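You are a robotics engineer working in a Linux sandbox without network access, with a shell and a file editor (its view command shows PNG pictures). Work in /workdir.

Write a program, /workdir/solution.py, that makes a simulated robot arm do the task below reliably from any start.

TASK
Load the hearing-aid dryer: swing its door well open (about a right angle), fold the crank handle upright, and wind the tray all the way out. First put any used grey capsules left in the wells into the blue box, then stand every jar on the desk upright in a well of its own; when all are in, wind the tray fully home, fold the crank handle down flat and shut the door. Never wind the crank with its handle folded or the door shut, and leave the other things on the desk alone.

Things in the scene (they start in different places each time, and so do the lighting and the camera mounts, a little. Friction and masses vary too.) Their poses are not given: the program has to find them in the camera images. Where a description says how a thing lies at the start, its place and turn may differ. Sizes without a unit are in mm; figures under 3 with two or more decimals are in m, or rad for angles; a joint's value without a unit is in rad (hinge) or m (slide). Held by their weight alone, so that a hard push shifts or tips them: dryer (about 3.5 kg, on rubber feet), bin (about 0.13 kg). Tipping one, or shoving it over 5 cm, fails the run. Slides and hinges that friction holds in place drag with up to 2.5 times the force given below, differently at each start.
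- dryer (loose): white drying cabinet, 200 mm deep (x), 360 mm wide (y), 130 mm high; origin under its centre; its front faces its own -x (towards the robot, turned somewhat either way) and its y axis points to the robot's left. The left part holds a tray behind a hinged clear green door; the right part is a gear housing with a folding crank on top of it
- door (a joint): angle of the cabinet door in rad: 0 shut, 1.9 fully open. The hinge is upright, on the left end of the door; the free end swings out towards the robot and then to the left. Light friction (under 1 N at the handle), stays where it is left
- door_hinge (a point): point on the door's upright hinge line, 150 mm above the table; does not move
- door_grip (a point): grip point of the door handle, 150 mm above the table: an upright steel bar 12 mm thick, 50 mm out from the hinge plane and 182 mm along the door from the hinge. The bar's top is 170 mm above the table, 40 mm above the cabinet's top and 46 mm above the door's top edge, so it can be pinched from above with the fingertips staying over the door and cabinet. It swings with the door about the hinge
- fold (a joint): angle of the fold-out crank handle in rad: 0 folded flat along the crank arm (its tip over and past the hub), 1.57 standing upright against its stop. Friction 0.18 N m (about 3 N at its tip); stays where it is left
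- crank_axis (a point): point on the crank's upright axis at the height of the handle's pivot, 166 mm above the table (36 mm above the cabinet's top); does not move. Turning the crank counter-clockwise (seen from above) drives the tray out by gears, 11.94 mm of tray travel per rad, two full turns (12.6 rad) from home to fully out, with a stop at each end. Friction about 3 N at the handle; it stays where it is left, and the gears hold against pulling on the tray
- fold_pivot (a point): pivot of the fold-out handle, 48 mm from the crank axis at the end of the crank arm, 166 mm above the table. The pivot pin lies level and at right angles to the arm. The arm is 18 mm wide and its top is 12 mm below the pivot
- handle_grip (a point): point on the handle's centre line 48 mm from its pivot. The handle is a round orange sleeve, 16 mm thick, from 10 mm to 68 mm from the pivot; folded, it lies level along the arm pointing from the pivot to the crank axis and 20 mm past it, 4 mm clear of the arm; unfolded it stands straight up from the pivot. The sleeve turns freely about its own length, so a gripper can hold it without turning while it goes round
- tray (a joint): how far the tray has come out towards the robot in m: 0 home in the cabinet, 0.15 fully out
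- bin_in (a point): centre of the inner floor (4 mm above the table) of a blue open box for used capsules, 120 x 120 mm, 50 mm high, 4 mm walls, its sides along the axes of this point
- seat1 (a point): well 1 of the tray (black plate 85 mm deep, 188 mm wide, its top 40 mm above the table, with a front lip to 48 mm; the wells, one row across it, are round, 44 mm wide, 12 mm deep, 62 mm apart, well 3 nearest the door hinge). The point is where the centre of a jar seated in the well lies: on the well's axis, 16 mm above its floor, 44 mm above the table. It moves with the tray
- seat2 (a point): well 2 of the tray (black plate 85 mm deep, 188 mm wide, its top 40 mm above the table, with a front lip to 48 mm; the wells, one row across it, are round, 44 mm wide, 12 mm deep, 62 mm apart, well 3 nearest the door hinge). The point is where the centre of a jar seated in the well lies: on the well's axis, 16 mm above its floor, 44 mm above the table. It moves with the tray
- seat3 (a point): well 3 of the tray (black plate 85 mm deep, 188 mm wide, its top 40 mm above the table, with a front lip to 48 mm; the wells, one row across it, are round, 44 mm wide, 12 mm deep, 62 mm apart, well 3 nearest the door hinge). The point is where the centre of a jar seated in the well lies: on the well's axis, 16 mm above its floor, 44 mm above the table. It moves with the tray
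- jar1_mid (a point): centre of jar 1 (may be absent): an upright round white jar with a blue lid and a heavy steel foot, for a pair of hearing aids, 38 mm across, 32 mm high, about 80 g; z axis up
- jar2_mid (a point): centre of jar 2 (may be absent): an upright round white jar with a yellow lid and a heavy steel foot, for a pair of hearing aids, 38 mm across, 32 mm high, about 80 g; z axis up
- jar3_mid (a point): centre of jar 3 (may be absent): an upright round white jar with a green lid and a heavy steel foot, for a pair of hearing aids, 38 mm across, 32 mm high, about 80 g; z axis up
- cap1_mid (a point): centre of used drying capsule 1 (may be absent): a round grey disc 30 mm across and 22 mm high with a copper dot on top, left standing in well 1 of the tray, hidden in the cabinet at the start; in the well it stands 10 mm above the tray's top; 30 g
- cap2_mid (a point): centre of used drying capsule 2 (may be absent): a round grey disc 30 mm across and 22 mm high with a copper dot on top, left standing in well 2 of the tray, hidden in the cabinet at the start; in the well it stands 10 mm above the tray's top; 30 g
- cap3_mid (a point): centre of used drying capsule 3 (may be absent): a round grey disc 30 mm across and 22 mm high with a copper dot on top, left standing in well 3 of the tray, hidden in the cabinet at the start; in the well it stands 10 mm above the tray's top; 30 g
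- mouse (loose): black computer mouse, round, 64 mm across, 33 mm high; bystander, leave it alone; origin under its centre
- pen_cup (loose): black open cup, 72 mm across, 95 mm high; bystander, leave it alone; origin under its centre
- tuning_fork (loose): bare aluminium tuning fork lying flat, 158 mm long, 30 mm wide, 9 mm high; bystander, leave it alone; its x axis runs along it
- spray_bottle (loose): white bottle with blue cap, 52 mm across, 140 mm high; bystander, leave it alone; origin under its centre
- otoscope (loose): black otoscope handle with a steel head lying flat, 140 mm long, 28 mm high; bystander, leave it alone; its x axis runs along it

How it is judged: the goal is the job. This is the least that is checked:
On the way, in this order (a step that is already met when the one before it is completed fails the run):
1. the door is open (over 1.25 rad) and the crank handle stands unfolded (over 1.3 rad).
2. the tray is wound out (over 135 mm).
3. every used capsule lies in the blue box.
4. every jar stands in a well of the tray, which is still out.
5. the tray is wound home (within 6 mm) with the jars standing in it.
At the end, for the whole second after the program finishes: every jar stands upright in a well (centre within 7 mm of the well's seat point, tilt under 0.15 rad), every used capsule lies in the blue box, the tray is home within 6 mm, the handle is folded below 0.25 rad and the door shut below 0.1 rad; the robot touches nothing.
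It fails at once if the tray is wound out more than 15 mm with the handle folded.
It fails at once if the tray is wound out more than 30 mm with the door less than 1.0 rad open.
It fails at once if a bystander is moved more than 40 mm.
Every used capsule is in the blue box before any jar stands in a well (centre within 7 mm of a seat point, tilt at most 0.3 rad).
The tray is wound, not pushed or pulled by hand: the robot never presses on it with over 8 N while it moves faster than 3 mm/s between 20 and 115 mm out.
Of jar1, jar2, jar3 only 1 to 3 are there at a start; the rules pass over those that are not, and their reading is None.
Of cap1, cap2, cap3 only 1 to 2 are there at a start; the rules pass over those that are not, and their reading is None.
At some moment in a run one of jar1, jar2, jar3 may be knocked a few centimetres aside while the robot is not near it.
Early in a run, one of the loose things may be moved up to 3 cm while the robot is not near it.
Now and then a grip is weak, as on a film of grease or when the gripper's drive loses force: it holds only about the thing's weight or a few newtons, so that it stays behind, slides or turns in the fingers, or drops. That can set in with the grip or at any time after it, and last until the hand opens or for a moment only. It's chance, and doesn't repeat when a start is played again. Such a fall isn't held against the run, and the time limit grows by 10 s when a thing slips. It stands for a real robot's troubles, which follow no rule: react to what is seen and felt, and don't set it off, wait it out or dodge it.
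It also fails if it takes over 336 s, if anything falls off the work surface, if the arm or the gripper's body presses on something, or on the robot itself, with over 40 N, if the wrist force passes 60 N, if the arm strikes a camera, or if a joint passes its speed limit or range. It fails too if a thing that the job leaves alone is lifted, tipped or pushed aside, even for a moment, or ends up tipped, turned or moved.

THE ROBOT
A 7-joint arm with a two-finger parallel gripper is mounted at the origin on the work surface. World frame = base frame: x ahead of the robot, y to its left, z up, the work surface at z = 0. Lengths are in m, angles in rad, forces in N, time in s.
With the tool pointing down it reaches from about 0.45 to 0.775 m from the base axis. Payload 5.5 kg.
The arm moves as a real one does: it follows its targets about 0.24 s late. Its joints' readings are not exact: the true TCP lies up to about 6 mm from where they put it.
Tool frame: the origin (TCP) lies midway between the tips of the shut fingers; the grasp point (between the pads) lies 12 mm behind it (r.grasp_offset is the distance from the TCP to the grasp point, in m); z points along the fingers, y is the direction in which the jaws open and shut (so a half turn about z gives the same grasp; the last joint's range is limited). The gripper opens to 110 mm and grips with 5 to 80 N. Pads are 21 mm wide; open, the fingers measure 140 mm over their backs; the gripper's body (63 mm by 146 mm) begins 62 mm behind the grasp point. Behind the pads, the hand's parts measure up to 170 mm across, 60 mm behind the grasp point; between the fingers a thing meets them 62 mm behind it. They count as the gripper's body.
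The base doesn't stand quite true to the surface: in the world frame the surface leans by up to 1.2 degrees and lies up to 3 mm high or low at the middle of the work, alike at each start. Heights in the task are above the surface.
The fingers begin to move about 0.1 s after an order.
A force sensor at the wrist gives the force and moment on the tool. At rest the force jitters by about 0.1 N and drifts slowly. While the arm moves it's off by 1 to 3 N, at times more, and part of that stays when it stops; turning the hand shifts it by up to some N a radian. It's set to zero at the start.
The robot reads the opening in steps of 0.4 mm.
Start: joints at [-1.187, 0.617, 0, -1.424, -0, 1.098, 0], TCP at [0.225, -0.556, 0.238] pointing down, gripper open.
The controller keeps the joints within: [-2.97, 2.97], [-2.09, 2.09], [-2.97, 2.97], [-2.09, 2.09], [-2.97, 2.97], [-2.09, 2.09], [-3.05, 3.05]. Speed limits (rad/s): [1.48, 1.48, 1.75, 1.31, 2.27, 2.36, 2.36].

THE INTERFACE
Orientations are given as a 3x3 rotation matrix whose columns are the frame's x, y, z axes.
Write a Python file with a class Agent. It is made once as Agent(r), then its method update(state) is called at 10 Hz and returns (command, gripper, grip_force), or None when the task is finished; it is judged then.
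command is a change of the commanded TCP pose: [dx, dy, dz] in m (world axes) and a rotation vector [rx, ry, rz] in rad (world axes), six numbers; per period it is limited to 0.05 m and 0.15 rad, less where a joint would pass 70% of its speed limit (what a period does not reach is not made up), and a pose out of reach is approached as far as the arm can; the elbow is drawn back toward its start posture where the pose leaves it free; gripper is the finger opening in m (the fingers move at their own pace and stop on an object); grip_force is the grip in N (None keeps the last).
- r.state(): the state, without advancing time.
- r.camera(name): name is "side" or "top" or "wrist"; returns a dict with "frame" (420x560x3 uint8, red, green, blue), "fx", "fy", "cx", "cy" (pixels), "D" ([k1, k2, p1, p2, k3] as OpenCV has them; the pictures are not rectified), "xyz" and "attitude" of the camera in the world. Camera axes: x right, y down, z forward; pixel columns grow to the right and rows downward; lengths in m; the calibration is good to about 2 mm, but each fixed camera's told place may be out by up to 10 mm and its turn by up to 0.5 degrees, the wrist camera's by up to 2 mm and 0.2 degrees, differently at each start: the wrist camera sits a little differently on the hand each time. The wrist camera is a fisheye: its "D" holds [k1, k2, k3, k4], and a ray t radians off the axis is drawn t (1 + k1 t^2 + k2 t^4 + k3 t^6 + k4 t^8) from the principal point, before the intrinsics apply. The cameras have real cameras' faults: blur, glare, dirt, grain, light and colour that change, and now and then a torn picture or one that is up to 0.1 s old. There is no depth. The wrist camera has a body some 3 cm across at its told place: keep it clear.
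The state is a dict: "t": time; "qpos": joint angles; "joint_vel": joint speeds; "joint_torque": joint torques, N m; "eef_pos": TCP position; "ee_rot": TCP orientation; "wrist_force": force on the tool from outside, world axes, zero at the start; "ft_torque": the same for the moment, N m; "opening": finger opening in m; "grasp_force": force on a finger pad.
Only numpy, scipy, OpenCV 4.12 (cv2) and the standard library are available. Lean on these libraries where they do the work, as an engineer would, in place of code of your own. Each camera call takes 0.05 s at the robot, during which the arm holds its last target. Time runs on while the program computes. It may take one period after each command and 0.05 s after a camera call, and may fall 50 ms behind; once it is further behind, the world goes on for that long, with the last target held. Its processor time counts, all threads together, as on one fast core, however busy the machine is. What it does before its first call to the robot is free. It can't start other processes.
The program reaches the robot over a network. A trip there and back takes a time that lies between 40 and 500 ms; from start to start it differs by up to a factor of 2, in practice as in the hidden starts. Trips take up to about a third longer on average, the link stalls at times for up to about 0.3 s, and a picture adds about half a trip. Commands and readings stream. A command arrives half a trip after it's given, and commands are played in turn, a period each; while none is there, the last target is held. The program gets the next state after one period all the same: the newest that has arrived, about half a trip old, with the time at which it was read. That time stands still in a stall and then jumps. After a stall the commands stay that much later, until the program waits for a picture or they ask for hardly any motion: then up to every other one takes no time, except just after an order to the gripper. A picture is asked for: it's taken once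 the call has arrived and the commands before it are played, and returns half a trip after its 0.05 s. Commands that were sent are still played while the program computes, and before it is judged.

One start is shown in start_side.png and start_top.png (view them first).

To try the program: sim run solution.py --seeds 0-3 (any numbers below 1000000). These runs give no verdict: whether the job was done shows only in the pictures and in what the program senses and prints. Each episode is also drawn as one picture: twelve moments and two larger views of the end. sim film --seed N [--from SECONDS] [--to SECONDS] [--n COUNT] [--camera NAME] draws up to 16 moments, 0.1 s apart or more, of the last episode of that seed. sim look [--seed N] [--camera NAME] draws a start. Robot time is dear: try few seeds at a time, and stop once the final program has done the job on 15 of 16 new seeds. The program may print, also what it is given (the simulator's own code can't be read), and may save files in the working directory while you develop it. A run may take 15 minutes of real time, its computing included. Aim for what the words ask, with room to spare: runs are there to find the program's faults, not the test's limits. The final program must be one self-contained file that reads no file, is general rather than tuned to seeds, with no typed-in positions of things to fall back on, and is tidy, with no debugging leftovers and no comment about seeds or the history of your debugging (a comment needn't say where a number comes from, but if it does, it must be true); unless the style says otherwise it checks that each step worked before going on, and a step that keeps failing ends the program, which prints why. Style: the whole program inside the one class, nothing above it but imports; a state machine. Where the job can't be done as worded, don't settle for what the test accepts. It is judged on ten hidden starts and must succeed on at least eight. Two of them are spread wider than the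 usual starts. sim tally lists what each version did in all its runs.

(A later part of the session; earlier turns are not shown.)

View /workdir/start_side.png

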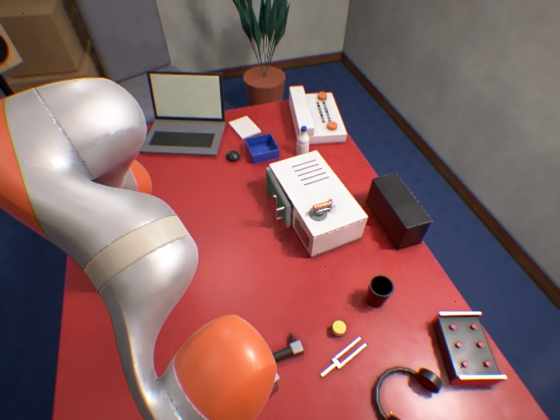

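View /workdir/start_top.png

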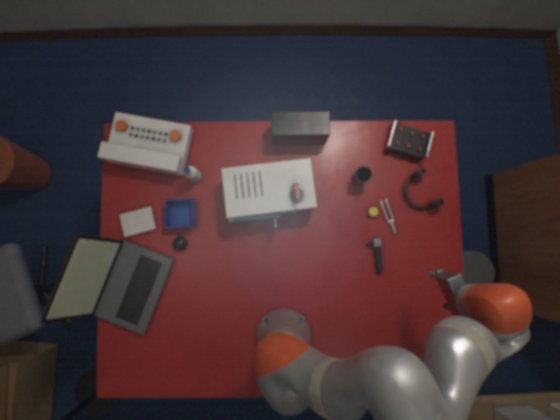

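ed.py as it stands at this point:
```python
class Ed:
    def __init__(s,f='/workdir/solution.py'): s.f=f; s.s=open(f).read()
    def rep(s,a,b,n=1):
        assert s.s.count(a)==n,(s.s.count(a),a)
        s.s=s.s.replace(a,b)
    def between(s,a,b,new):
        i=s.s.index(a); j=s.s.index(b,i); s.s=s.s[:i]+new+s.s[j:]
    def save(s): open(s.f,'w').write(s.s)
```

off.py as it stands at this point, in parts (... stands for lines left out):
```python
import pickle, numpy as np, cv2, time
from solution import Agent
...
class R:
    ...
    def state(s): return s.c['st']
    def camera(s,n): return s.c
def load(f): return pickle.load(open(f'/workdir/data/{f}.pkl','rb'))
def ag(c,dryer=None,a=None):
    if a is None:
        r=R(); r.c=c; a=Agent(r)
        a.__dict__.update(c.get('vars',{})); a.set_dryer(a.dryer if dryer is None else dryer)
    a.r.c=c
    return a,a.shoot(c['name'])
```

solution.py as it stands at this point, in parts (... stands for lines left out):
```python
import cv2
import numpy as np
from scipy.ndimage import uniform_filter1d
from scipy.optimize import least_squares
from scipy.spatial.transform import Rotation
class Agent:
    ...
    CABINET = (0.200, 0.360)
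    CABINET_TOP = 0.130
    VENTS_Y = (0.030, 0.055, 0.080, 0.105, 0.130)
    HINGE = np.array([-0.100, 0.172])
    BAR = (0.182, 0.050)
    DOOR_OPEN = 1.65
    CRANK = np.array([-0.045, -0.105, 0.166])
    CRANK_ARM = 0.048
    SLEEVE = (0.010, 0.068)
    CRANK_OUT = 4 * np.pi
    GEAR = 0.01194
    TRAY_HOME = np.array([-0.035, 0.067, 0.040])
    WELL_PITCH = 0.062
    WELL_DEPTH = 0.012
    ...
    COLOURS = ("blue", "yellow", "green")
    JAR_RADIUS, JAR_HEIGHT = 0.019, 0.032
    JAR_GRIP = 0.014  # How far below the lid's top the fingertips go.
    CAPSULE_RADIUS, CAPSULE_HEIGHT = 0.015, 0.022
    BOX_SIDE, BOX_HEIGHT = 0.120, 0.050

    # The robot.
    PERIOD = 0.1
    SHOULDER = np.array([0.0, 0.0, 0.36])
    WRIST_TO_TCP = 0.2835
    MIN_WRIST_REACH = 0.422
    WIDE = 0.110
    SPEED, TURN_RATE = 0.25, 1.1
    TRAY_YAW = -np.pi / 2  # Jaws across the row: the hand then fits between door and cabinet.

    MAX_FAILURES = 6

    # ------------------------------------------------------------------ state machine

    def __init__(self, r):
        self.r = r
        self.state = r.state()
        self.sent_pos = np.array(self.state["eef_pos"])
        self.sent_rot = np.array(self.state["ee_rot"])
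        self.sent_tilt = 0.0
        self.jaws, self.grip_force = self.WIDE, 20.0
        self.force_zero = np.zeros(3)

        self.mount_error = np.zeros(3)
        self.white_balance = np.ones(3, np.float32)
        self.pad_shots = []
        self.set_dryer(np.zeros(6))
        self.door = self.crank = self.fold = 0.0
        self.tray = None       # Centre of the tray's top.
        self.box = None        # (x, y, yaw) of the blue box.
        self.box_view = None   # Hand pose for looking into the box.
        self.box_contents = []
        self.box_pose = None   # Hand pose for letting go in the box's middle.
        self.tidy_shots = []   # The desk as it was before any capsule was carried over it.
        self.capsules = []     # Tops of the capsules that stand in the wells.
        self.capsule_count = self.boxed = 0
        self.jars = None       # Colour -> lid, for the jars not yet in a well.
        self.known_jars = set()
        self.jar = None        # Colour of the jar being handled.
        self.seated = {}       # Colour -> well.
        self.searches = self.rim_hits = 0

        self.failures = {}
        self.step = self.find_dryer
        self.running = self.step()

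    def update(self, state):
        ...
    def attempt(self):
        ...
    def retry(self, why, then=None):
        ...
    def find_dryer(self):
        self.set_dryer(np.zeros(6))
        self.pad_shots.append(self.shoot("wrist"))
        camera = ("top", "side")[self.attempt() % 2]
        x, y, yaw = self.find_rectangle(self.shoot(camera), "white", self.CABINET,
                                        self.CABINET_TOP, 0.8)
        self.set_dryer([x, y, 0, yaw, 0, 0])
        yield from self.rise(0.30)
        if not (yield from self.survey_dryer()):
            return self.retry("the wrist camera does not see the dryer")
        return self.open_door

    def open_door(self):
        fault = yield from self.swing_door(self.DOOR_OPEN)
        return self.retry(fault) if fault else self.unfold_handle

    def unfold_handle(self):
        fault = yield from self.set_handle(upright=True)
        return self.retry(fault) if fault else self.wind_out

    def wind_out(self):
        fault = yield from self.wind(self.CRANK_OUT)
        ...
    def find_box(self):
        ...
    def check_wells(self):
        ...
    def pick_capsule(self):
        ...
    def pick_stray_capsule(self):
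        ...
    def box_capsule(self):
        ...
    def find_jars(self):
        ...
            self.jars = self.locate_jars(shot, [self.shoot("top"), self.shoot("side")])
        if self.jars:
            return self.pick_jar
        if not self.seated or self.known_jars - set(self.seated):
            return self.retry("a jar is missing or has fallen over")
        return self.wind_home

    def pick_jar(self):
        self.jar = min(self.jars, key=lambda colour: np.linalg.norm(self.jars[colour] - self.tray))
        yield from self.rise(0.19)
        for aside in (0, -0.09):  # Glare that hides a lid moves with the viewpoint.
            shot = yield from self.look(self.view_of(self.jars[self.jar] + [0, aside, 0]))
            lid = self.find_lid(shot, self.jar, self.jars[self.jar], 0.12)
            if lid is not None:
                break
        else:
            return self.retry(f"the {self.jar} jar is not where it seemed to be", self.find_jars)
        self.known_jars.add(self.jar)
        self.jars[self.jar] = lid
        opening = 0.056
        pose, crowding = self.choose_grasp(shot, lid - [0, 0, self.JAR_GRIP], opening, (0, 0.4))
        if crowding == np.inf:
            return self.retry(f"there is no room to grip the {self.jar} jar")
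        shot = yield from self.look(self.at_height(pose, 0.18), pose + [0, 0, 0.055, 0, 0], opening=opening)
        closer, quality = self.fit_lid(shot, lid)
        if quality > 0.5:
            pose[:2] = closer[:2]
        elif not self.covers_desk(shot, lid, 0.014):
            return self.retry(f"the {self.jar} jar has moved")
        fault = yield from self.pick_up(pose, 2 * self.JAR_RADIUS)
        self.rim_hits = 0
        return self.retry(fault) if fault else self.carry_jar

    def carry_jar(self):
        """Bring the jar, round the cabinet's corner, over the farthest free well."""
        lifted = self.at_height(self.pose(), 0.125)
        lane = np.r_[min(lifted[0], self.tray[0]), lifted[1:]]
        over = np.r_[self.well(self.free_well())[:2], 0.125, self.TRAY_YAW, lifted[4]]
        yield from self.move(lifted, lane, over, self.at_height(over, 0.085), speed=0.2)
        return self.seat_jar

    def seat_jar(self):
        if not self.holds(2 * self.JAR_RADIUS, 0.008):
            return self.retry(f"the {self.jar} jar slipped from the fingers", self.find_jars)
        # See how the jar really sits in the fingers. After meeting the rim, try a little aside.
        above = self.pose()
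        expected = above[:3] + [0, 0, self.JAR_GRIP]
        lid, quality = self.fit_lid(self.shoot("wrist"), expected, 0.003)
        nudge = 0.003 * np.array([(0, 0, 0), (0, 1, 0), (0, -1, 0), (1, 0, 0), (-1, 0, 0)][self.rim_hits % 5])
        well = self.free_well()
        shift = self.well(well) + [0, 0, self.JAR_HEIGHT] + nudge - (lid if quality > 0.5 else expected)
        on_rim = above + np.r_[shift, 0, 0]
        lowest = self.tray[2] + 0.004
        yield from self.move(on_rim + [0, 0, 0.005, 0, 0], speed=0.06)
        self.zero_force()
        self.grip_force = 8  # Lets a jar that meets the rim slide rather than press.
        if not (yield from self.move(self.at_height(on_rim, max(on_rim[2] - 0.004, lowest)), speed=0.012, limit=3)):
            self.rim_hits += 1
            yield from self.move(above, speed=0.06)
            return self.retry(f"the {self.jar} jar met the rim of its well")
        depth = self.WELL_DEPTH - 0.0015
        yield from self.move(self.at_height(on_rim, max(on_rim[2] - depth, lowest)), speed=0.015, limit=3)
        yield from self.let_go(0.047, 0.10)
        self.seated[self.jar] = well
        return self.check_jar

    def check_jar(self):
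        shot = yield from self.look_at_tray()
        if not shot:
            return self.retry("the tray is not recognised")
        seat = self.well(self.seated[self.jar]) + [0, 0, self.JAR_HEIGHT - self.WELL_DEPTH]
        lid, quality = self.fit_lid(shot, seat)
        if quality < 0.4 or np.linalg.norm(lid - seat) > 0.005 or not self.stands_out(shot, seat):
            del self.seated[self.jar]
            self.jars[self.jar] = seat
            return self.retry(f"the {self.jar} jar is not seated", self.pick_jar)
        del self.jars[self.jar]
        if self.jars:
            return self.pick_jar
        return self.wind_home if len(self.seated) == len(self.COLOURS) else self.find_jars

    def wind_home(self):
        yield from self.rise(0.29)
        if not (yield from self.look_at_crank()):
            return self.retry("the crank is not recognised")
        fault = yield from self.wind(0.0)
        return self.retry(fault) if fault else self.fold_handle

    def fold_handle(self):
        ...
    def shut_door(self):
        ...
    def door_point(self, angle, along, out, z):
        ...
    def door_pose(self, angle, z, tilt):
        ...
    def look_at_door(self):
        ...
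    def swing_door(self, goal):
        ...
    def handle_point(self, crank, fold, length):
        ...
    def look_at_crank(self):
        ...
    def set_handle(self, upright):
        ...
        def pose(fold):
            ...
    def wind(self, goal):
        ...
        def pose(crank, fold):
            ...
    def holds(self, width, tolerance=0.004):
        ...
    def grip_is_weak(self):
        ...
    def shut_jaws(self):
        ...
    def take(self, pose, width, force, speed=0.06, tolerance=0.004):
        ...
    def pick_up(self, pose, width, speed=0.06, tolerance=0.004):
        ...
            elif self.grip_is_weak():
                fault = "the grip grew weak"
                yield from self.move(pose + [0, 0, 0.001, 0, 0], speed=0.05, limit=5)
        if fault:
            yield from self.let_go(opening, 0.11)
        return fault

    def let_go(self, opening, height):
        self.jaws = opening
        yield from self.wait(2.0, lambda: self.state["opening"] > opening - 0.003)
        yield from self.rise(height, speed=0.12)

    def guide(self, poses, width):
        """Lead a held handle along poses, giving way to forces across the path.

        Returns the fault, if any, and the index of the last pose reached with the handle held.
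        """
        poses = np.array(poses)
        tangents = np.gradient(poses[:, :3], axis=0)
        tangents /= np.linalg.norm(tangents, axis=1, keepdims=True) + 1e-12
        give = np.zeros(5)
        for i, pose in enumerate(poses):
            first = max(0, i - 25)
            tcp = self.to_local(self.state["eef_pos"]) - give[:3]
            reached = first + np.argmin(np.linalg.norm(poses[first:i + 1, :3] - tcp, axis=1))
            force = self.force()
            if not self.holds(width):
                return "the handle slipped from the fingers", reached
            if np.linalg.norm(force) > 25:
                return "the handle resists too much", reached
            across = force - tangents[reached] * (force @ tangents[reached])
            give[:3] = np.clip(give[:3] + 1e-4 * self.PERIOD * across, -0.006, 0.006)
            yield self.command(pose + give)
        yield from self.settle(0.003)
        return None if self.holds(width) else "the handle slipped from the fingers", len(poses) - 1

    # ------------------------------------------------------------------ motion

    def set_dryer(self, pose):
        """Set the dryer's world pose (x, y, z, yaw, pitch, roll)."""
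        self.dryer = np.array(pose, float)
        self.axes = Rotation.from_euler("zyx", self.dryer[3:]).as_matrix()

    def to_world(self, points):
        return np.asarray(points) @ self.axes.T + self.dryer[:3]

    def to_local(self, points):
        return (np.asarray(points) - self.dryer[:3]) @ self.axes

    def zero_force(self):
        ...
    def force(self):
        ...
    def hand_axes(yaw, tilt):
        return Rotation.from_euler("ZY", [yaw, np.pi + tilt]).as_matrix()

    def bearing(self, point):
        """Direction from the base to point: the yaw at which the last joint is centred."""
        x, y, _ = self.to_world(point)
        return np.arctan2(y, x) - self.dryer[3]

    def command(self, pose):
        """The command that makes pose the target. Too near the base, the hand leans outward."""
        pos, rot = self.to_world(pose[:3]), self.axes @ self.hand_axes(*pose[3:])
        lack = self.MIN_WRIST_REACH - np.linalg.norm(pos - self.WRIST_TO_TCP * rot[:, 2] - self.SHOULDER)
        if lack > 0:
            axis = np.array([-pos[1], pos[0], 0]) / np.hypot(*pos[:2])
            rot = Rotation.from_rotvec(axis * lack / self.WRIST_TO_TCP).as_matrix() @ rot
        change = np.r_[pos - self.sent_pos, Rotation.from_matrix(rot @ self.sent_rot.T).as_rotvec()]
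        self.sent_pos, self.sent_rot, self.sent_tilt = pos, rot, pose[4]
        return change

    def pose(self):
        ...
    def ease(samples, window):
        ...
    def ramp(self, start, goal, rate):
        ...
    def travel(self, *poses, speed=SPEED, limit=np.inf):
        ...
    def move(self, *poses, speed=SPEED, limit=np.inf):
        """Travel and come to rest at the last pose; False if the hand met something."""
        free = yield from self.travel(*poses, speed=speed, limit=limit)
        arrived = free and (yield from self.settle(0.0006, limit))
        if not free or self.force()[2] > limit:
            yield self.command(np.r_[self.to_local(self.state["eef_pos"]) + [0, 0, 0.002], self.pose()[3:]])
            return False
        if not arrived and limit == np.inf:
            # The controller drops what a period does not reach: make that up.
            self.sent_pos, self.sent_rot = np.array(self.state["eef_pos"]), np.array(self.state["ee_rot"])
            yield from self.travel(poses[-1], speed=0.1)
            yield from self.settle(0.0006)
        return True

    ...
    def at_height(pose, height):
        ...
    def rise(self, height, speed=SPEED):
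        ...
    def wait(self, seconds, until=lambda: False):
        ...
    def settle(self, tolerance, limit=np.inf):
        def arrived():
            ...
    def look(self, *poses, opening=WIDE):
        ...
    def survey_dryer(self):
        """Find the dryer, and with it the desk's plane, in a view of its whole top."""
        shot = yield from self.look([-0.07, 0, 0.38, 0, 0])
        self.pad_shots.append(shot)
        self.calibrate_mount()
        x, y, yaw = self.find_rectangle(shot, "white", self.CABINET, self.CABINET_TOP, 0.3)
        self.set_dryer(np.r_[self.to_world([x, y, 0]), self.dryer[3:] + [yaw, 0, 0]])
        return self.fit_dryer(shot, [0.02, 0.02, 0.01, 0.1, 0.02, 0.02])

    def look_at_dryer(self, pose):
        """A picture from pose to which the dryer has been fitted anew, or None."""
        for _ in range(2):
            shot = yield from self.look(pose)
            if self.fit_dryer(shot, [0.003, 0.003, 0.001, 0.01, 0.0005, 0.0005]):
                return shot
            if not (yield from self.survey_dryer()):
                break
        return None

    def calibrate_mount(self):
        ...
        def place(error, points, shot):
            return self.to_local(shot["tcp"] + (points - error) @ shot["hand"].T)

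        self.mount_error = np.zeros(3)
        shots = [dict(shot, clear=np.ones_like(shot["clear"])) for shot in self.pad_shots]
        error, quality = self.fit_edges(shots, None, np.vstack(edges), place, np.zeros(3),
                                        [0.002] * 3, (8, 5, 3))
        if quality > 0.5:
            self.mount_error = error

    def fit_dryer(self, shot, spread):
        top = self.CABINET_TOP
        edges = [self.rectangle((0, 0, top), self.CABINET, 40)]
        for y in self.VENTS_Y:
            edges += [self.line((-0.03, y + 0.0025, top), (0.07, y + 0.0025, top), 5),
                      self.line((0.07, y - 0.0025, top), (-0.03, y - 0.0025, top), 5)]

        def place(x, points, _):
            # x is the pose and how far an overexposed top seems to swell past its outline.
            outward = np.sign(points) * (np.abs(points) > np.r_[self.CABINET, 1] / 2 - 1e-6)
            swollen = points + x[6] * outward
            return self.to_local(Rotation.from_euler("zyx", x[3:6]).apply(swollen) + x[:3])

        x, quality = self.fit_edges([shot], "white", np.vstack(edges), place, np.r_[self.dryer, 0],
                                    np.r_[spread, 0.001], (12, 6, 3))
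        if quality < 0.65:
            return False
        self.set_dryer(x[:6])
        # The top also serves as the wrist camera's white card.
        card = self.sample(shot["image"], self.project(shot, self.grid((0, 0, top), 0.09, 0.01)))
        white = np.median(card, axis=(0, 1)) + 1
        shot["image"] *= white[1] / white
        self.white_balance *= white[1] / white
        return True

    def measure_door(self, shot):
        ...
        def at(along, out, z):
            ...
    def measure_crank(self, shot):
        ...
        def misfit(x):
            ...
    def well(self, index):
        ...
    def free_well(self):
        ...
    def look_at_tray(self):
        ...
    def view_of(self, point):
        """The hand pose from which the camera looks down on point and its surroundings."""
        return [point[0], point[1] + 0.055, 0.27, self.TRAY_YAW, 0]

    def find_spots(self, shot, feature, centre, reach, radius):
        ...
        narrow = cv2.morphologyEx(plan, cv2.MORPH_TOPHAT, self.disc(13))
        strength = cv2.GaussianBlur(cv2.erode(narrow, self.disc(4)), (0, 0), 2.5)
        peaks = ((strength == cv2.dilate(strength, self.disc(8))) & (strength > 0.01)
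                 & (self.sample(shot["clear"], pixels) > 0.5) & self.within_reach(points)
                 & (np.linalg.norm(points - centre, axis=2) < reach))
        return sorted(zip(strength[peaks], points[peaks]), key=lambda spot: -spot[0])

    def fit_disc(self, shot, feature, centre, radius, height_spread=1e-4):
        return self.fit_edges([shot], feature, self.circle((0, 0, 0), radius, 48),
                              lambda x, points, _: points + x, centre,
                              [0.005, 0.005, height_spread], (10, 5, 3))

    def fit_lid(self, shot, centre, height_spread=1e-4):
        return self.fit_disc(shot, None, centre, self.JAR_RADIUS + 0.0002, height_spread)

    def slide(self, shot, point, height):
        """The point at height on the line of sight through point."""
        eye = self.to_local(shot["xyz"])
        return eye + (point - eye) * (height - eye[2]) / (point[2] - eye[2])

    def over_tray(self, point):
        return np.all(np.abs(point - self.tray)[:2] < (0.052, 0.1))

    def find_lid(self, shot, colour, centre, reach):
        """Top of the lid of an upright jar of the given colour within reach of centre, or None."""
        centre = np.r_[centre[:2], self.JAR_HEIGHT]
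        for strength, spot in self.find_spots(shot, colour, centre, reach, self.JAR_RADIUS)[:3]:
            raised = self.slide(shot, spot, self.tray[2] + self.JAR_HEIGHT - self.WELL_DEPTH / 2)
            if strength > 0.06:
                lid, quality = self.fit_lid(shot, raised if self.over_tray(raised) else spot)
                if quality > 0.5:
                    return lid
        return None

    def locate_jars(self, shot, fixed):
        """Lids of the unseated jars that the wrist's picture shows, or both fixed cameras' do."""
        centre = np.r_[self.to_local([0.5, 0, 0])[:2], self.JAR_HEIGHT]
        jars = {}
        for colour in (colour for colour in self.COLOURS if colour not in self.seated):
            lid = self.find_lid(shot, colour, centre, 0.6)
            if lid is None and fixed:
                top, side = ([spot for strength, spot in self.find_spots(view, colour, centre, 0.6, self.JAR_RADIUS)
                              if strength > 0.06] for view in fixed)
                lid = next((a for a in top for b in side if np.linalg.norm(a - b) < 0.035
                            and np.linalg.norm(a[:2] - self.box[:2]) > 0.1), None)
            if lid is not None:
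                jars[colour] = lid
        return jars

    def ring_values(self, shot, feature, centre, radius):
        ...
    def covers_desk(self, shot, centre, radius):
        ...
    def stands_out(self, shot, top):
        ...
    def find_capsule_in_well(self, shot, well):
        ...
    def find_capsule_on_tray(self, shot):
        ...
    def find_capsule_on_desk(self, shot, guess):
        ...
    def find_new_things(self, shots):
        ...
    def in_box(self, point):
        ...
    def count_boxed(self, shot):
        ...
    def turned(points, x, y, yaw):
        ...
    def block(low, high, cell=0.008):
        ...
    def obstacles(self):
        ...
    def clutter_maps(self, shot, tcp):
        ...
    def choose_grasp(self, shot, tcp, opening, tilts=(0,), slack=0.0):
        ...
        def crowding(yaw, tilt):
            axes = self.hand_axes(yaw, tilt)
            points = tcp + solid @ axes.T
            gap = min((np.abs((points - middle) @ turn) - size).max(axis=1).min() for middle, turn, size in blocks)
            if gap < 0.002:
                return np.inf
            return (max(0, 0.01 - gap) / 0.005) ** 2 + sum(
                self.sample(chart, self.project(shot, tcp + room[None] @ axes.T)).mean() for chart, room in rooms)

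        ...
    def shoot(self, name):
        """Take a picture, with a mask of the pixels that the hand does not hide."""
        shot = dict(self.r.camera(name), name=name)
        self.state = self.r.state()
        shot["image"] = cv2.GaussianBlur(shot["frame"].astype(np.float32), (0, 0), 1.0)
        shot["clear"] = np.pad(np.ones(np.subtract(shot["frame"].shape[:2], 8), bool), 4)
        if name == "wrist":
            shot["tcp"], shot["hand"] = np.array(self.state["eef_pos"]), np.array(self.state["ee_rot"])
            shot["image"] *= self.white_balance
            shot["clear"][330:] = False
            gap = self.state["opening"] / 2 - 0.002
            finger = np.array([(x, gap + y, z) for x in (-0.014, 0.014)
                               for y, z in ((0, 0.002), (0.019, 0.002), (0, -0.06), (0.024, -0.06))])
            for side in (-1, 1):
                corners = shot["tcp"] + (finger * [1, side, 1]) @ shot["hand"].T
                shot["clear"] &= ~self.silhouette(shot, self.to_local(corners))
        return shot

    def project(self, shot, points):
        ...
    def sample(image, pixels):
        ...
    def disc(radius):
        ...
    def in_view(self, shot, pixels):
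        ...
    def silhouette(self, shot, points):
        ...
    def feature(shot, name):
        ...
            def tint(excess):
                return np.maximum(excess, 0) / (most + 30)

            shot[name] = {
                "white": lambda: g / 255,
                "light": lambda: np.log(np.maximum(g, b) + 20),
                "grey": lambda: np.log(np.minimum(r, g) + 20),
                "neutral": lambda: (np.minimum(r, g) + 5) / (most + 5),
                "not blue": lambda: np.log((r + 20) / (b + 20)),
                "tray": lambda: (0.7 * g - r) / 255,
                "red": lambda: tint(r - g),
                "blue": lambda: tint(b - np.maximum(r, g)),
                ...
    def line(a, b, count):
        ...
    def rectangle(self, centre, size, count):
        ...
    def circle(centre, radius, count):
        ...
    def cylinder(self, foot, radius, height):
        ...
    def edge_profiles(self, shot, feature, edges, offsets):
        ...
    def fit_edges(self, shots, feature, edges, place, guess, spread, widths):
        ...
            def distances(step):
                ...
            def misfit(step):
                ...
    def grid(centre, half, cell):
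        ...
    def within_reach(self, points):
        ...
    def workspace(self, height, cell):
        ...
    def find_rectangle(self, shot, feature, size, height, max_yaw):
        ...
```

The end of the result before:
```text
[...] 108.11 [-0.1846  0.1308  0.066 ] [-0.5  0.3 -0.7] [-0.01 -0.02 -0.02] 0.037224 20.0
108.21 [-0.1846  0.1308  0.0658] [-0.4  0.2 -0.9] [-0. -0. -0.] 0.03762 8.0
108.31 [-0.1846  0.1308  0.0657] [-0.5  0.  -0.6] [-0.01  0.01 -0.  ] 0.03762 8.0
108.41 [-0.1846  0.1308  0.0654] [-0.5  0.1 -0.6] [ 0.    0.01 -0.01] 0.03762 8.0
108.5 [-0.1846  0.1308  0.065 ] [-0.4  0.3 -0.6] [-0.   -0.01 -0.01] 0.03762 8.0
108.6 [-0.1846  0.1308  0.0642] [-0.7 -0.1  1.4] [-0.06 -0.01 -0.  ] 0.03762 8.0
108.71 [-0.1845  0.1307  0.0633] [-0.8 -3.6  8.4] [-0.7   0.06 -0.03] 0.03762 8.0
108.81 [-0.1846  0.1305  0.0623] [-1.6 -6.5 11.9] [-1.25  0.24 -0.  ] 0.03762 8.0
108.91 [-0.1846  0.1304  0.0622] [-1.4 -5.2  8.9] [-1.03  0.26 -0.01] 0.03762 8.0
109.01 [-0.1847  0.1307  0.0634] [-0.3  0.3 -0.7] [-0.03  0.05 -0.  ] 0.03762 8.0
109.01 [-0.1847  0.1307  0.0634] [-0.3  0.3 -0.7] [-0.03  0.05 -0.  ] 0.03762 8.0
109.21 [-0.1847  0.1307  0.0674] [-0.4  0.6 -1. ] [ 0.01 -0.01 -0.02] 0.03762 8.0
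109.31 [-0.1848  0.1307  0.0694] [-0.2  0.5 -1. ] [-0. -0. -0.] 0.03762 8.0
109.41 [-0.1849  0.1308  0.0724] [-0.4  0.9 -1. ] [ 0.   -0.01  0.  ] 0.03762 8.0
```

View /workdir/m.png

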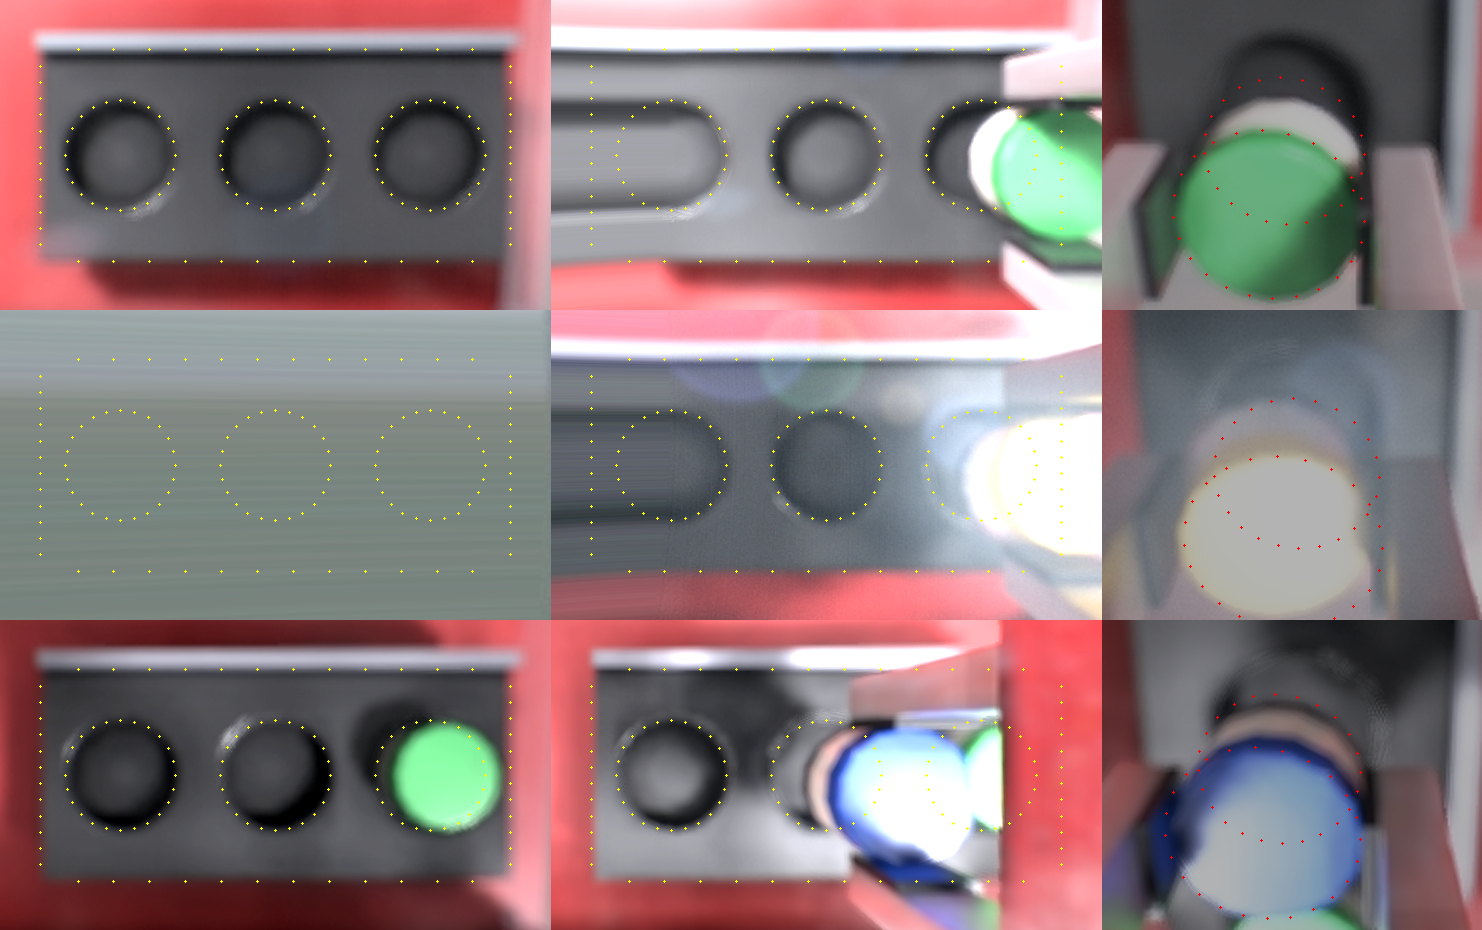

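```bash
cd /workdir; cat > t9.py <<'E'
from off import *
from scipy.optimize import least_squares
from scipy.spatial.transform import Rotation as Rot
def matches(a,s,f,E,w,clear=True):
    off=np.arange(-w,w+.1,.25); px,n,sl=a.edge_profiles(s,f,E,off)
    from scipy.ndimage import uniform_filter1d as u
    d=off[u(sl,5,axis=1).argmax(1)]; g=(abs(d)<w)&(a.in_view(s,px) if clear else True)
    return E[g,0],(px+d[:,None]*n)[g],n[g]
for f in ('s0','s3','s7','s8','s9','s11'):
    sh,_=load(f); cr=[i for i,c in enumerate(sh) if c['step']=='unfold_handle'][0]
    a,_=ag(sh[cr]); d0=a.dryer.copy(); m0=a.mount_error.copy()
    E=[a.rectangle((0,0,.13),a.CABINET,40)]
    for y in a.VENTS_Y: E+=[a.line((-0.03, y + 0.0025, .13), (0.07, y + 0.0025, .13), 5),a.line((0.07, y - 0.0025, .13), (-0.03, y - 0.0025, .13), 5)]
    E=np.vstack(E); P=[]
    for y in (-.055,.055):
        c=[(-0.0103, 1.2 * y, 0), (-0.0103, y, 0), (0.0103, y, 0), (0.0103, y, -0.025)]; P+=[a.line(p,q,10) for p,q in zip(c,c[1:])]
    P=np.vstack(P)
    S=[ag(sh[i],a=a)[1] for i in (2,3,cr)]
    M=[matches(a,s,'white',E,4) for s in S]
    MP=[matches(a,s,None,a.to_local(s['tcp']+P@s['hand'].T),3,False) for s in S]
    def run(idx,free):
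        def res(v):
            x=np.zeros(17); x[free]=v; d=d0+x[:6]; a.mount_error=m0+x[7:10]; o=[]
            for i in idx:
                s=dict(S[i]); s['attitude']=s['hand']@Rot.from_rotvec(x[10:13]).as_matrix()@s['hand'].T@s['attitude']
                s['fx']*=1+x[13]; s['fy']*=1+x[13]; s['cx']+=x[14]*367; s['cy']+=x[15]*367; s['D']=s['D']+[x[16],0,0,0]
                p,q,n=M[i]; p=p+x[6]*np.sign(p)*(abs(p)>[.0999,.1799,1])
                o.append(((a.project(s,a.to_local(Rot.from_euler('zyx',d[3:]).apply(p)+d[:3]))-q)*n).sum(1))
                p,q,n=MP[i]; o.append(((a.project(s,p)-q)*n).sum(1))
            return np.concatenate(o)
        r=least_squares(res,np.zeros(len(free)),loss='cauchy',f_scale=.7,x_scale=.003); x=np.zeros(17); x[free]=r.x
        print(f,idx,'z,pitch,roll',((d0+x[:6])[[2,4,5]]*1e3).round(1),'t',((m0+x[7:10])*1e3).round(1),'rot',(x[10:13]*1e3).round(1),'lens',(x[13:]*1e3).round(1),'%.2f'%np.mean(np.minimum(abs(r.fun),1)))
    run([0,1],list(range(10))); run([0,1],list(range(13))); run([0,1,2],list(range(13))); run([0,1,2],list(range(17)))
E
python3 t9.py
```

```text
s0 [0, 1] z,pitch,roll [ 1.5 -3.2 17.1] t [-1.2  0.4  1.4] rot [0. 0. 0.] lens [0. 0. 0. 0.] 0.36
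s0 [0, 1] z,pitch,roll [ 1.1 -5.5  8.9] t [-1.   0.9  1.2] rot [ 2.4 -1.3 -0.4] lens [0. 0. 0. 0.] 0.35
s0 [0, 1, 2] z,pitch,roll [ 2.2 -1.4 15.2] t [-1.4  0.8  1.1] rot [ 2.   0.1 -1. ] lens [0. 0. 0. 0.] 0.42
s0 [0, 1, 2] z,pitch,roll [-0.7  3.8  7. ] t [-1.2  0.8 -0.7] rot [ 5.2  4.5 -1.8] lens [ 6.8  3.2  8.5 10.7] 0.37
s3 [0, 1] z,pitch,roll [ 2.3 -5.7 10.8] t [-0.2 -0.2  1. ] rot [0. 0. 0.] lens [0. 0. 0. 0.] 0.31
s3 [0, 1] z,pitch,roll [ 1.4 -6.2  4.8] t [0.2 0.1 0.7] rot [ 1.5 -2.6 -0.8] lens [0. 0. 0. 0.] 0.28
s3 [0, 1, 2] z,pitch,roll [ 2.2 -4.8  8.2] t [ 0.  -0.   0.7] rot [ 0.6 -1.6 -1.1] lens [0. 0. 0. 0.] 0.33
s3 [0, 1, 2] z,pitch,roll [ 0.8 -3.8  6. ] t [-0.   0.1 -0.3] rot [-0.6  0.2 -1. ] lens [ 5.9 -1.7  3.4 -0.2] 0.32
s7 [0, 1] z,pitch,roll [ 2.1 -5.9  9.4] t [-0.5 -0.8  0.4] rot [0. 0. 0.] lens [0. 0. 0. 0.] 0.28
s7 [0, 1] z,pitch,roll [ 0.9 -8.2  5.1] t [ 0.1 -1.   0.3] rot [-0.1 -3.4  1.9] lens [0. 0. 0. 0.] 0.22
s7 [0, 1, 2] z,pitch,roll [  1.8 -10.4   7.3] t [-0.1 -0.8  0.2] rot [-0.5 -2.7 -1.3] lens [0. 0. 0. 0.] 0.32
s7 [0, 1, 2] z,pitch,roll [  1.2 -11.8   4.7] t [-0.2 -0.9 -0.8] rot [ 17.3 -11.5  -6.2] lens [ 5.  18.7 -7.5  1.9] 0.30
s8 [0, 1] z,pitch,roll [  3.4 -11.7  -0.7] t [-1.  -1.   0.4] rot [0. 0. 0.] lens [0. 0. 0. 0.] 0.21
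s8 [0, 1] z,pitch,roll [  3.1 -12.3  -1.1] t [-0.8 -0.8  0.2] rot [-0.7 -1.4 -3. ] lens [0. 0. 0. 0.] 0.18
s8 [0, 1, 2] z,pitch,roll [  3.7 -13.3   4.6] t [-0.8 -0.8  0.2] rot [-1.5 -0.9 -4.4] lens [0. 0. 0. 0.] 0.28
s8 [0, 1, 2] z,pitch,roll [  1.4 -13.9   2.1] t [-1.  -0.7 -2. ] rot [12.5 -0.8 -9.6] lens [12.6 14.6  3.1 -1.7] 0.25
s9 [0, 1] z,pitch,roll [  0.7 -11.8   4.2] t [-0.4  0.6  0.3] rot [0. 0. 0.] lens [0. 0. 0. 0.] 0.27
s9 [0, 1] z,pitch,roll [  1.3 -10.5   6.2] t [-0.6  0.6  0.4] rot [-0.1  1.4 -0.8] lens [0. 0. 0. 0.] 0.26
s9 [0, 1, 2] z,pitch,roll [  2.2 -10.3  11. ] t [-0.8  0.6  0.5] rot [-0.7  2.6 -1.4] lens [0. 0. 0. 0.] 0.35
s9 [0, 1, 2] z,pitch,roll [ 0.1 -6.4  6.9] t [-0.6  0.7 -0.7] rot [ 1.1 11.8 -2.9] lens [ 5.6  1.7 12.   3.4] 0.33
s11 [0, 1] z,pitch,roll [  2.9 -13.4  -5. ] t [-1.9  0.5 -0.6] rot [0. 0. 0.] lens [0. 0. 0. 0.] 0.27
s11 [0, 1] z,pitch,roll [  2.5 -13.8  -1.3] t [-1.8  0.1 -0.7] rot [-2.6 -0.7 -1.2] lens [0. 0. 0. 0.] 0.18
s11 [0, 1, 2] z,pitch,roll [  3.  -17.    2.8] t [-1.8  0.3 -0.7] rot [-2.8 -0.5 -3.5] lens [0. 0. 0. 0.] 0.28
s11 [0, 1, 2] z,pitch,roll [  1.9 -10.6  -0.2] t [-1.9  0.3 -1.5] rot [ 7.6  0.2 -7.1] lens [ 3.3 10.8  1.6  5.8] 0.27
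```

```bash
cd /workdir; python3 - <<'E'
from off import *
for f in ('s0','s7','s8'):
    sh,log=load(f); V=np.array([abs(l[0]['joint_vel']) for l in log])/[1.48,1.48,1.75,1.31,2.27,2.36,2.36]; Q=np.array([l[0]['qpos'] for l in log])
    print(V.max(0).round(2),[(log[i][2],round(log[i][0]['t'])) for i in V.argmax(0)],Q.min(0).round(2),Q.max(0).round(2))
E
python3 - <<'E'
from ed import Ed
e=Ed()
e.rep('''    WIDE = 0.110
''','''    DESK_LEAN = (-0.009, 0.005)  # Pitch and roll of the desk against the base, from wrist pictures.
    WIDE = 0.110
''')
e.rep("self.set_dryer(np.zeros(6))","self.set_dryer(np.zeros(4))",2)
e.rep("self.set_dryer([x, y, 0, yaw, 0, 0])","self.set_dryer([x, y, 0, yaw])")
e.rep('''(x, y, z, yaw, pitch, roll)."""''','''(x, y, z, yaw)."""''')
e.rep('''Rotation.from_euler("zyx", self.dryer[3:])''','''Rotation.from_euler("zyx", [pose[3], *self.DESK_LEAN])''')
e.rep('''    def to_world(''','''    def shift_dryer(self, x, y, z, yaw):
        self.set_dryer(np.r_[self.to_world([x, y, z]), self.dryer[3] + yaw])

    def to_world(''')
e.rep('''Find the dryer, and with it the desk's plane, in a view''','Find the dryer in a view')
e.rep('''        self.set_dryer(np.r_[self.to_world([x, y, 0]), self.dryer[3:] + [yaw, 0, 0]])
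        return self.fit_dryer(shot, [0.02, 0.02, 0.01, 0.1, 0.02, 0.02])''','''        self.shift_dryer(x, y, 0, yaw)
        return self.fit_dryer(shot, 0.01)''')
e.rep("self.fit_dryer(shot, [0.003, 0.003, 0.001, 0.01, 0.0005, 0.0005])","self.fit_dryer(shot, 0.001)")
e.rep("def fit_dryer(self, shot, spread):","def fit_dryer(self, shot, height_spread):")
e.rep("top), 5)","top), 3)",2)
e.between("            return self.to_local(Rotation.from_euler(\"zyx\", x[3:6])","        # The top also",'''            return self.turned(points + x[4] * outward + [0, 0, x[2]], x[0], x[1], x[3])

        x, quality = self.fit_edges([shot], "white", np.vstack(edges), place, np.zeros(5),
                                    [0.01, 0.01, height_spread, 0.05, 0.001], (12, 6, 3))
        if quality < 0.7:
            return False
        self.shift_dryer(*x[:4])
''')
e.rep("            swollen = points + x[6] * outward\n","")
# leaning
e.between("    def command(self, pose):","        change = np.r_[pos",'''    def leaned_axes(self, pose):
        """The hand's axes at pose: too near the base, it leans outward to stay within reach."""
        pos, rot = self.to_world(pose[:3]), self.axes @ self.hand_axes(*pose[3:])
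        lack = self.MIN_WRIST_REACH - np.linalg.norm(pos - self.WRIST_TO_TCP * rot[:, 2] - self.SHOULDER)
        lean = np.array([-pos[1], pos[0], 0]) / np.hypot(*pos[:2]) * max(lack, 0) / self.WRIST_TO_TCP
        return self.axes.T @ Rotation.from_rotvec(lean).as_matrix() @ rot

    def command(self, pose):
        """The command that makes pose the target."""
        pos, rot = self.to_world(pose[:3]), self.axes @ self.leaned_axes(pose)
''')
e.rep("            axes = self.hand_axes(yaw, tilt)\n","            axes = self.leaned_axes(np.r_[tcp, yaw, tilt])\n")
e.rep("return (max(0, 0.01 - gap) / 0.005) ** 2 + sum(","return (max(0, 0.01 - gap) / 0.005) ** 2 + max(0, abs(axes[2, 1]) - 0.03) + sum(")
e.rep('''            shot["clear"][330:] = False
''','''            rows, columns = np.indices(shot["clear"].shape)
            shot["clear"] &= rows < 342 - 28 * (columns / 280 - 1) ** 2  # The gripper's body.
''')
e.rep('tint(b - np.maximum(r, g))','tint(b - r - 2 * np.maximum(g - b, 0))')
e.between("    def pick_jar(self):","    def check_jar(self):",'''    def pick_jar(self):
        self.jar = min(self.jars, key=lambda colour: np.linalg.norm(self.jars[colour] - self.tray))
        yield from self.rise(0.19)
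        shot, lid = yield from self.look_at_jar(self.jar, self.jars[self.jar])
        if lid is None:
            if self.jar not in self.known_jars:
                self.false_lids.append(self.jars[self.jar])
            return self.retry(f"the {self.jar} jar is not where it seemed to be", self.find_jars)
        self.known_jars.add(self.jar)
        self.jars[self.jar] = lid
        opening = 0.056
        pose, crowding = self.choose_grasp(shot, lid - [0, 0, self.JAR_GRIP], opening, (0, 0.4))
        if crowding == np.inf:
            return self.retry(f"there is no room to grip the {self.jar} jar")
        # The slanting view from close by shows that the jar is still there, and how high it stands.
        shot = yield from self.look(self.at_height(pose, 0.18), pose + [0, 0, 0.055, 0, 0], opening=opening)
        closer, quality = self.fit_slanting_lid(shot, lid)
        if quality > 0.6 and np.linalg.norm(closer - lid) < 0.006:
            pose[:3] += closer - lid
        elif not self.covers_desk(shot, lid):
            return self.retry(f"the {self.jar} jar has moved")
        if self.over_tray(lid):
            pose[2] = max(pose[2], self.tray[2] + 0.012)
        else:
            self.jar_origin = pose
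        fault = yield from self.pick_up(pose, 2 * self.JAR_RADIUS)
        # The jar's axis in the hand's frame: the pads square it up in the jaws' direction only.
        self.jar_axis = self.leaned_axes(pose)[2] * [1, 0, 1]
        return self.retry(fault) if fault else self.carry_jar

    def carry_jar(self):
        """Bring the jar, upright, over the farthest free well."""
        tilt = max(-np.arcsin(self.jar_axis[0]) * -1, -0.12)
        yield from self.carry(np.r_[self.well(self.free_well())[:2], 0.085, self.TRAY_YAW, tilt])
        if not self.holds(2 * self.JAR_RADIUS, 0.008):
            return self.retry(f"the {self.jar} jar slipped from the fingers", self.find_jars)
        return self.seat_jar

    def seat_jar(self):
        """Lower the jar into the well, moving over when the well's rim pushes it aside."""
        well, pose = self.free_well(), self.pose()
        axis = self.leaned_axes(pose) @ self.jar_axis
        lid = pose[:3] + self.JAR_GRIP * axis
        seen, quality = self.fit_slanting_lid(self.shoot("wrist"), lid)
        if quality > 0.6:
            lid[1:] = seen[1:]  # The jar may have slid along the pads.
        pose[:3] += self.well(well) - (lid - self.JAR_HEIGHT * axis)
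        rim = pose[2]
        floor = max(rim - self.WELL_DEPTH + 0.001, self.tray[2] + 0.004 + 0.011 * abs(pose[4]))
        yield from self.move(self.at_height(pose, rim + 0.006), speed=0.06)
        self.grip_force = 8  # Lets a jar that meets something slide rather than press.
        for _ in range(3):
            self.zero_force()
            if (yield from self.move(self.at_height(pose, floor), speed=0.009, limit=2)):
                break
            point, push = self.contact
            if point[2] < rim - self.WELL_DEPTH / 2:
                break
            pose[:2] += 0.0035 * push[:2] / np.linalg.norm(push[:2]) * [0.5, 1]
            yield from self.move(self.at_height(pose, point[2] + 0.004), speed=0.03)
        else:
            return self.retry(f"the {self.jar} jar does not go into its well", self.put_jar_back)
        yield from self.let_go(0.047, 0.10)
        self.seated[self.jar] = well
        return self.check_jar

    def put_jar_back(self):
        """Stand a jar that sits askew in the fingers on the desk, to grip it afresh."""
        yield from self.carry(self.jar_origin + [0, 0, 0.02, 0, 0])
        self.zero_force()
        yield from self.move(self.jar_origin, speed=0.012, limit=2)
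        yield from self.let_go(0.056, 0.10)
        self.jars[self.jar] = self.jar_origin[:3] + [0, 0, self.JAR_GRIP]
        return self.pick_jar

''')
e.rep("max(-np.arcsin(self.jar_axis[0]) * -1, -0.12)","max(np.arcsin(self.jar_axis[0]), -0.12)  # Any less would lean the hand on the door.")
e.rep('''    def let_go(''','''    def carry(self, goal):
        """Move a jar over the bystanders and round the cabinet's front corner to goal."""
        start, end = self.at_height(self.pose(), 0.125), self.at_height(goal, 0.125)
        lane = [np.r_[min(pose[0], self.tray[0]), pose[1:]] for pose in (start, end)]
        yield from self.move(start, *lane, end, self.at_height(goal, 0.09), goal, speed=0.18)

    def let_go(''')
e.rep('''            yield self.command(np.r_[self.to_local(self.state["eef_pos"]) + [0, 0, 0.002], self.pose()[3:]])
''','''            self.contact = self.to_local(self.state["eef_pos"]), self.force()
            yield self.command(np.r_[self.contact[0] + [0, 0, 0.001], self.pose()[3:]])
''')
e.rep('''        self.force_zero = np.zeros(3)
''','''        self.force_zero = np.zeros(3)
        self.contact = None    # Point and force at which the last guarded move was stopped.
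''')
e.rep('''        self.known_jars = set()
''','''        self.known_jars = set()
        self.false_lids = []
        self.jar_origin = self.jar_axis = None
''')
e.rep("self.searches = self.rim_hits = 0","self.searches = 0")
e.rep("return [point[0], point[1] + 0.055, 0.27, self.TRAY_YAW, 0]",'''return [point[0] + 0.018, point[1] + 0.055, 0.24, self.TRAY_YAW, 0]

    def look_at_jar(self, colour, guess):
        """A picture from right above the jar near guess, and the top of its lid (or None)."""
        aside = 0.0
        for _ in range(3):
            shot = yield from self.look(self.view_of(guess + [0, aside, 0]))
            lid = self.find_lid(shot, colour, guess, 0.12)
            if lid is None:  # Glare may have bleached the lid: its outline will do.
                outline, quality = self.fit_lid(shot, guess)
                lid = outline if quality > 0.75 and self.covers_desk(shot, outline) else None
            if lid is None and not aside:
                aside = -0.08
            elif lid is not None and np.linalg.norm(lid - guess) > 0.015:
                guess = lid
            else:
                break
        return shot, lid''')
e.between("    def fit_disc(","    def slide(",'''    def fit_disc(self, shot, feature, centre, radius):
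        """Centre of a level disc at centre's height, and the quality of the fit."""
        x, quality = self.fit_edges([shot], feature, self.circle((0, 0, 0), 1.0, 48),
                                    lambda x, points, _: points * x[2] + [x[0], x[1], centre[2]],
                                    [*centre[:2], radius], [0.005, 0.005, 0.0003], (10, 5, 3))
        return np.r_[x[:2], centre[2]], quality * (abs(x[2] - radius) < 0.0025)

    def fit_lid(self, shot, centre):
        return self.fit_disc(shot, None, centre, self.JAR_RADIUS)

    def fit_slanting_lid(self, shot, centre):
        """Correct a well-known lid, mainly in height. Its near edge, where its side shows, is left out."""
        rim = self.circle((0, 0, 0), 1.0, 64)
        away = (centre - self.to_local(shot["xyz"]))[:2]
        far = rim[rim[:, 0, :2] @ away > -0.3 * np.linalg.norm(away)]
        x, quality = self.fit_edges([shot], None, far, lambda x, points, _: points * x[3] + x[:3],
                                    [*centre, self.JAR_RADIUS], [0.001, 0.001, 0.0025, 0.0005], (10, 5, 3))
        return x[:3], quality

''')
e.rep('''            if strength > 0.06:
                lid, quality''','''            if strength > 0.06 and self.may_be_lid(spot):
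                lid, quality''')
e.rep('''                if quality > 0.5:
                    return lid''','''                if quality > 0.55:
                    return lid''')
e.rep('''    def find_lid(''','''    def may_be_lid(self, point):
        """The jars are on this side of the open door; the blue things beyond it are no lids."""
        return point[1] < self.HINGE[1] + 0.02 and all(
            np.linalg.norm(point - other) > 0.02 for other in self.false_lids)

    def find_lid(''')
e.rep('''                              if strength > 0.06] for view in fixed)
                lid = next((a for a in top for b in side if np.linalg.norm(a - b) < 0.035
                            and np.linalg.norm(a[:2] - self.box[:2]) > 0.1), None)''','''                              if strength > 0.05 and self.may_be_lid(spot)] for view in fixed)
                lid = next((a for a in top for b in side if np.linalg.norm(a - b) < 0.035), None)''')
e.rep("reach, self.JAR_RADIUS)[:3]:","reach, self.JAR_RADIUS)[:6]:")
e.rep('''            if not self.holds(width):
                return "the handle slipped from the fingers", reached
''','''            if not self.holds(width):
                return "the handle slipped from the fingers", reached
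            weak = weak + 1 if self.grip_is_weak() else 0
            if weak > 3:
                return "the grip grew weak", reached
''')
e.rep("        give = np.zeros(5)\n","        give, weak = np.zeros(5), 0\n")
e.save()
E
sed -i 's/a.set_dryer(a.dryer if dryer is None else dryer)/a.set_dryer((a.dryer if dryer is None else dryer)[:4])/' off.py
cat > t10.py <<'E'
from off import *
for f in ('s3','s7','s8','s9','s0'):
    sh,log=load(f); print(f); lid=None
    cr=[i for i,c in enumerate(sh) if c['step']=='wind_out'][-1]; a,s=ag(sh[cr]); a.fit_dryer(s,.003); D=a.dryer; print(D)
    for i,c in enumerate(sh):
        if c['name']!='wrist': continue
        a,s=ag(c,D); tcp=a.to_local(s['tcp'])
        if c['step']=='find_jars': print(i,'survey',a.locate_jars(s,[]),[[round(float(k),2) for k,p in a.find_spots(s,col,[-.15,0,.032],.6,.019) if a.may_be_lid(p)][:3] for col in a.COLOURS])
        if c['step']=='pick_jar' and tcp[2]>.2: lid=a.find_lid(s,a.jar,a.jars[a.jar],.12); print(i,a.jar,lid)
        elif c['step']=='pick_jar' and lid is not None: l,q=a.fit_slanting_lid(s,lid); print('   close',((l-lid)*1e3).round(1),round(q,2))
        if c['step']=='seat_jar': e=tcp+[0,0,.014]; l,q=a.fit_slanting_lid(s,e); print('   hand',((l-e)*1e3).round(1),round(q,2))
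E
python3 t10.py
```

```text
[0.31 0.29 0.13 0.55 0.12 0.22 0.61] [('find_box', 63), ('find_jars', 96), ('pick_jar', 127), ('pick_jar', 105), ('open_door', 24), ('pick_jar', 105), ('find_jars', 86)] [-1.19  0.21 -0.21 -2.05 -0.15  0.53 -1.43] [ 0.73  0.91  0.33 -0.9   0.27  1.41  2.08]
[0.32 0.29 0.11 0.4  0.14 0.22 0.63] [('find_box', 62), ('pick_jar', 92), ('shut_door', 196), ('check_wells', 82), ('open_door', 24), ('pick_jar', 92), ('find_jars', 86)] [-1.19  0.17 -0.2  -2.06 -0.25  0.37 -1.26] [ 0.77  0.98  0.32 -1.28  0.28  1.35  2.46]
[0.31 0.23 0.11 0.51 0.12 0.21 0.61] [('find_box', 63), ('box_capsule', 75), ('pick_jar', 92), ('check_wells', 85), ('open_door', 25), ('box_capsule', 83), ('find_jars', 88)] [-1.19  0.23 -0.24 -2.06 -0.16  0.5  -1.39] [ 0.86  0.98  0.35 -1.1   0.23  1.4   2.45]
s3
[ 0.6556 -0.0079  0.002  -0.0482]
16 survey {'blue': array([-0.1827, -0.2904,  0.032 ]), 'yellow': array([-0.0892, -0.3302,  0.032 ]), 'green': array([-0.2001, -0.0975,  0.032 ])} [[0.28, 0.04, 0.03], [0.15, 0.02], [0.17]]
17 green [-0.1993 -0.0969  0.032 ]
   close [0.7 0.7 1.9] 1.0
   hand [ 0.4 -0.1 -0.7] 1.0
21 blue [-0.1815 -0.2899  0.032 ]
   close [0.9 0.1 0.5] 0.79
   hand [ 0.4 -0.5 -1. ] 0.67
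25 yellow [-0.0878 -0.3303  0.032 ]
   close [0.2 0.4 1.4] 1.0
   hand [-0.   0.2  0.4] 1.0
s7
[ 0.614  -0.0329  0.0013 -0.1558]
15 survey {'blue': array([-0.1942, -0.1235,  0.032 ]), 'yellow': array([-0.2027, -0.3337,  0.032 ]), 'green': array([-0.0468, -0.3161,  0.032 ])} [[0.34, 0.05, 0.02], [0.23], [0.17]]
16 blue [-0.1928 -0.1217  0.032 ]
   close [0.6 0.2 2.5] 0.95
   hand [-0.3 -0.  -1.1] 0.95
20 yellow [-0.2011 -0.3314  0.032 ]
   close [ 1.  -0.1  0.5] 1.0
   hand [0.1 0.3 0.4] 1.0
24 green [-0.0453 -0.3151  0.032 ]
   close [1.2 0.  0.8] 1.0
26 green [-0.0456 -0.3152  0.032 ]
   close [1.2 0.  0.6] 1.0
   hand [ 0.2 -0.2 -0. ] 0.63
s8
[0.6447 0.0922 0.004  0.1577]
15 survey {'green': array([-0.2133, -0.4287,  0.032 ])} [[0.04, 0.03, 0.02], [], [0.14]]
16 green [-0.2127 -0.4272  0.032 ]
   close [ 1.7 -1.1 -0.7] 1.0
   hand [-1.1  0.1 -1.5] 1.0
   hand [-0.8  0.3 -0.9] 0.9
   hand [-0.5  0.2 -1.1] 0.85
   hand [-0.6  0.3 -0.6] 1.0
   hand [-0.4  0.8  2.3] 0.93
   hand [-0.4  0.8  2.2] 0.93
s9
[ 0.6562 -0.0015  0.0025  0.0167]
16 survey {'blue': array([-0.163 , -0.4173,  0.032 ]), 'yellow': array([-0.3437, -0.1599,  0.032 ])} [[0.24, 0.04, 0.03], [0.16], []]
17 yellow [-0.3447 -0.1606  0.032 ]
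   close [1.3 0.9 2.3] 0.95
   hand [ 0.4 -0.1  0.7] 1.0
   hand [ 0.4 -0.1  0.6] 1.0
   hand [ 0.5 -0.2  0.7] 1.0
   hand [0.3 0.2 1.9] 1.0
   hand [0.4 0.2 2.1] 1.0
   hand [ 0.4 -0.   1.6] 1.0
26 blue [-0.163  -0.4173  0.032 ]
   close [1.2 0.1 0.9] 1.0
   hand [-0.1 -0.2 -0.4] 0.63
30 survey {} [[0.23, 0.04, 0.04], [0.12], []]
s0
[0.6486 0.023  0.0038 0.0666]
15 survey {'blue': array([-0.1002, -0.391 ,  0.032 ])} [[0.21, 0.02, 0.02], [], []]
16 blue None
17 blue None
18 survey {'blue': array([-0.0995, -0.3906,  0.032 ])} [[0.25, 0.04], [], []]
19 blue None
21 blue None
22 blue None
23 survey {'blue': array([-0.1002, -0.3912,  0.032 ])} [[0.19, 0.05], [0.01], []]
24 blue None
25 blue None
26 survey {'blue': array([-0.0995, -0.3907,  0.032 ])} [[0.23, 0.03], [], []]
27 blue None
28 blue None
29 survey {'blue': array([-0.1001, -0.3911,  0.032 ])} [[0.19, 0.03], [], []]
30 blue None
31 blue None
```

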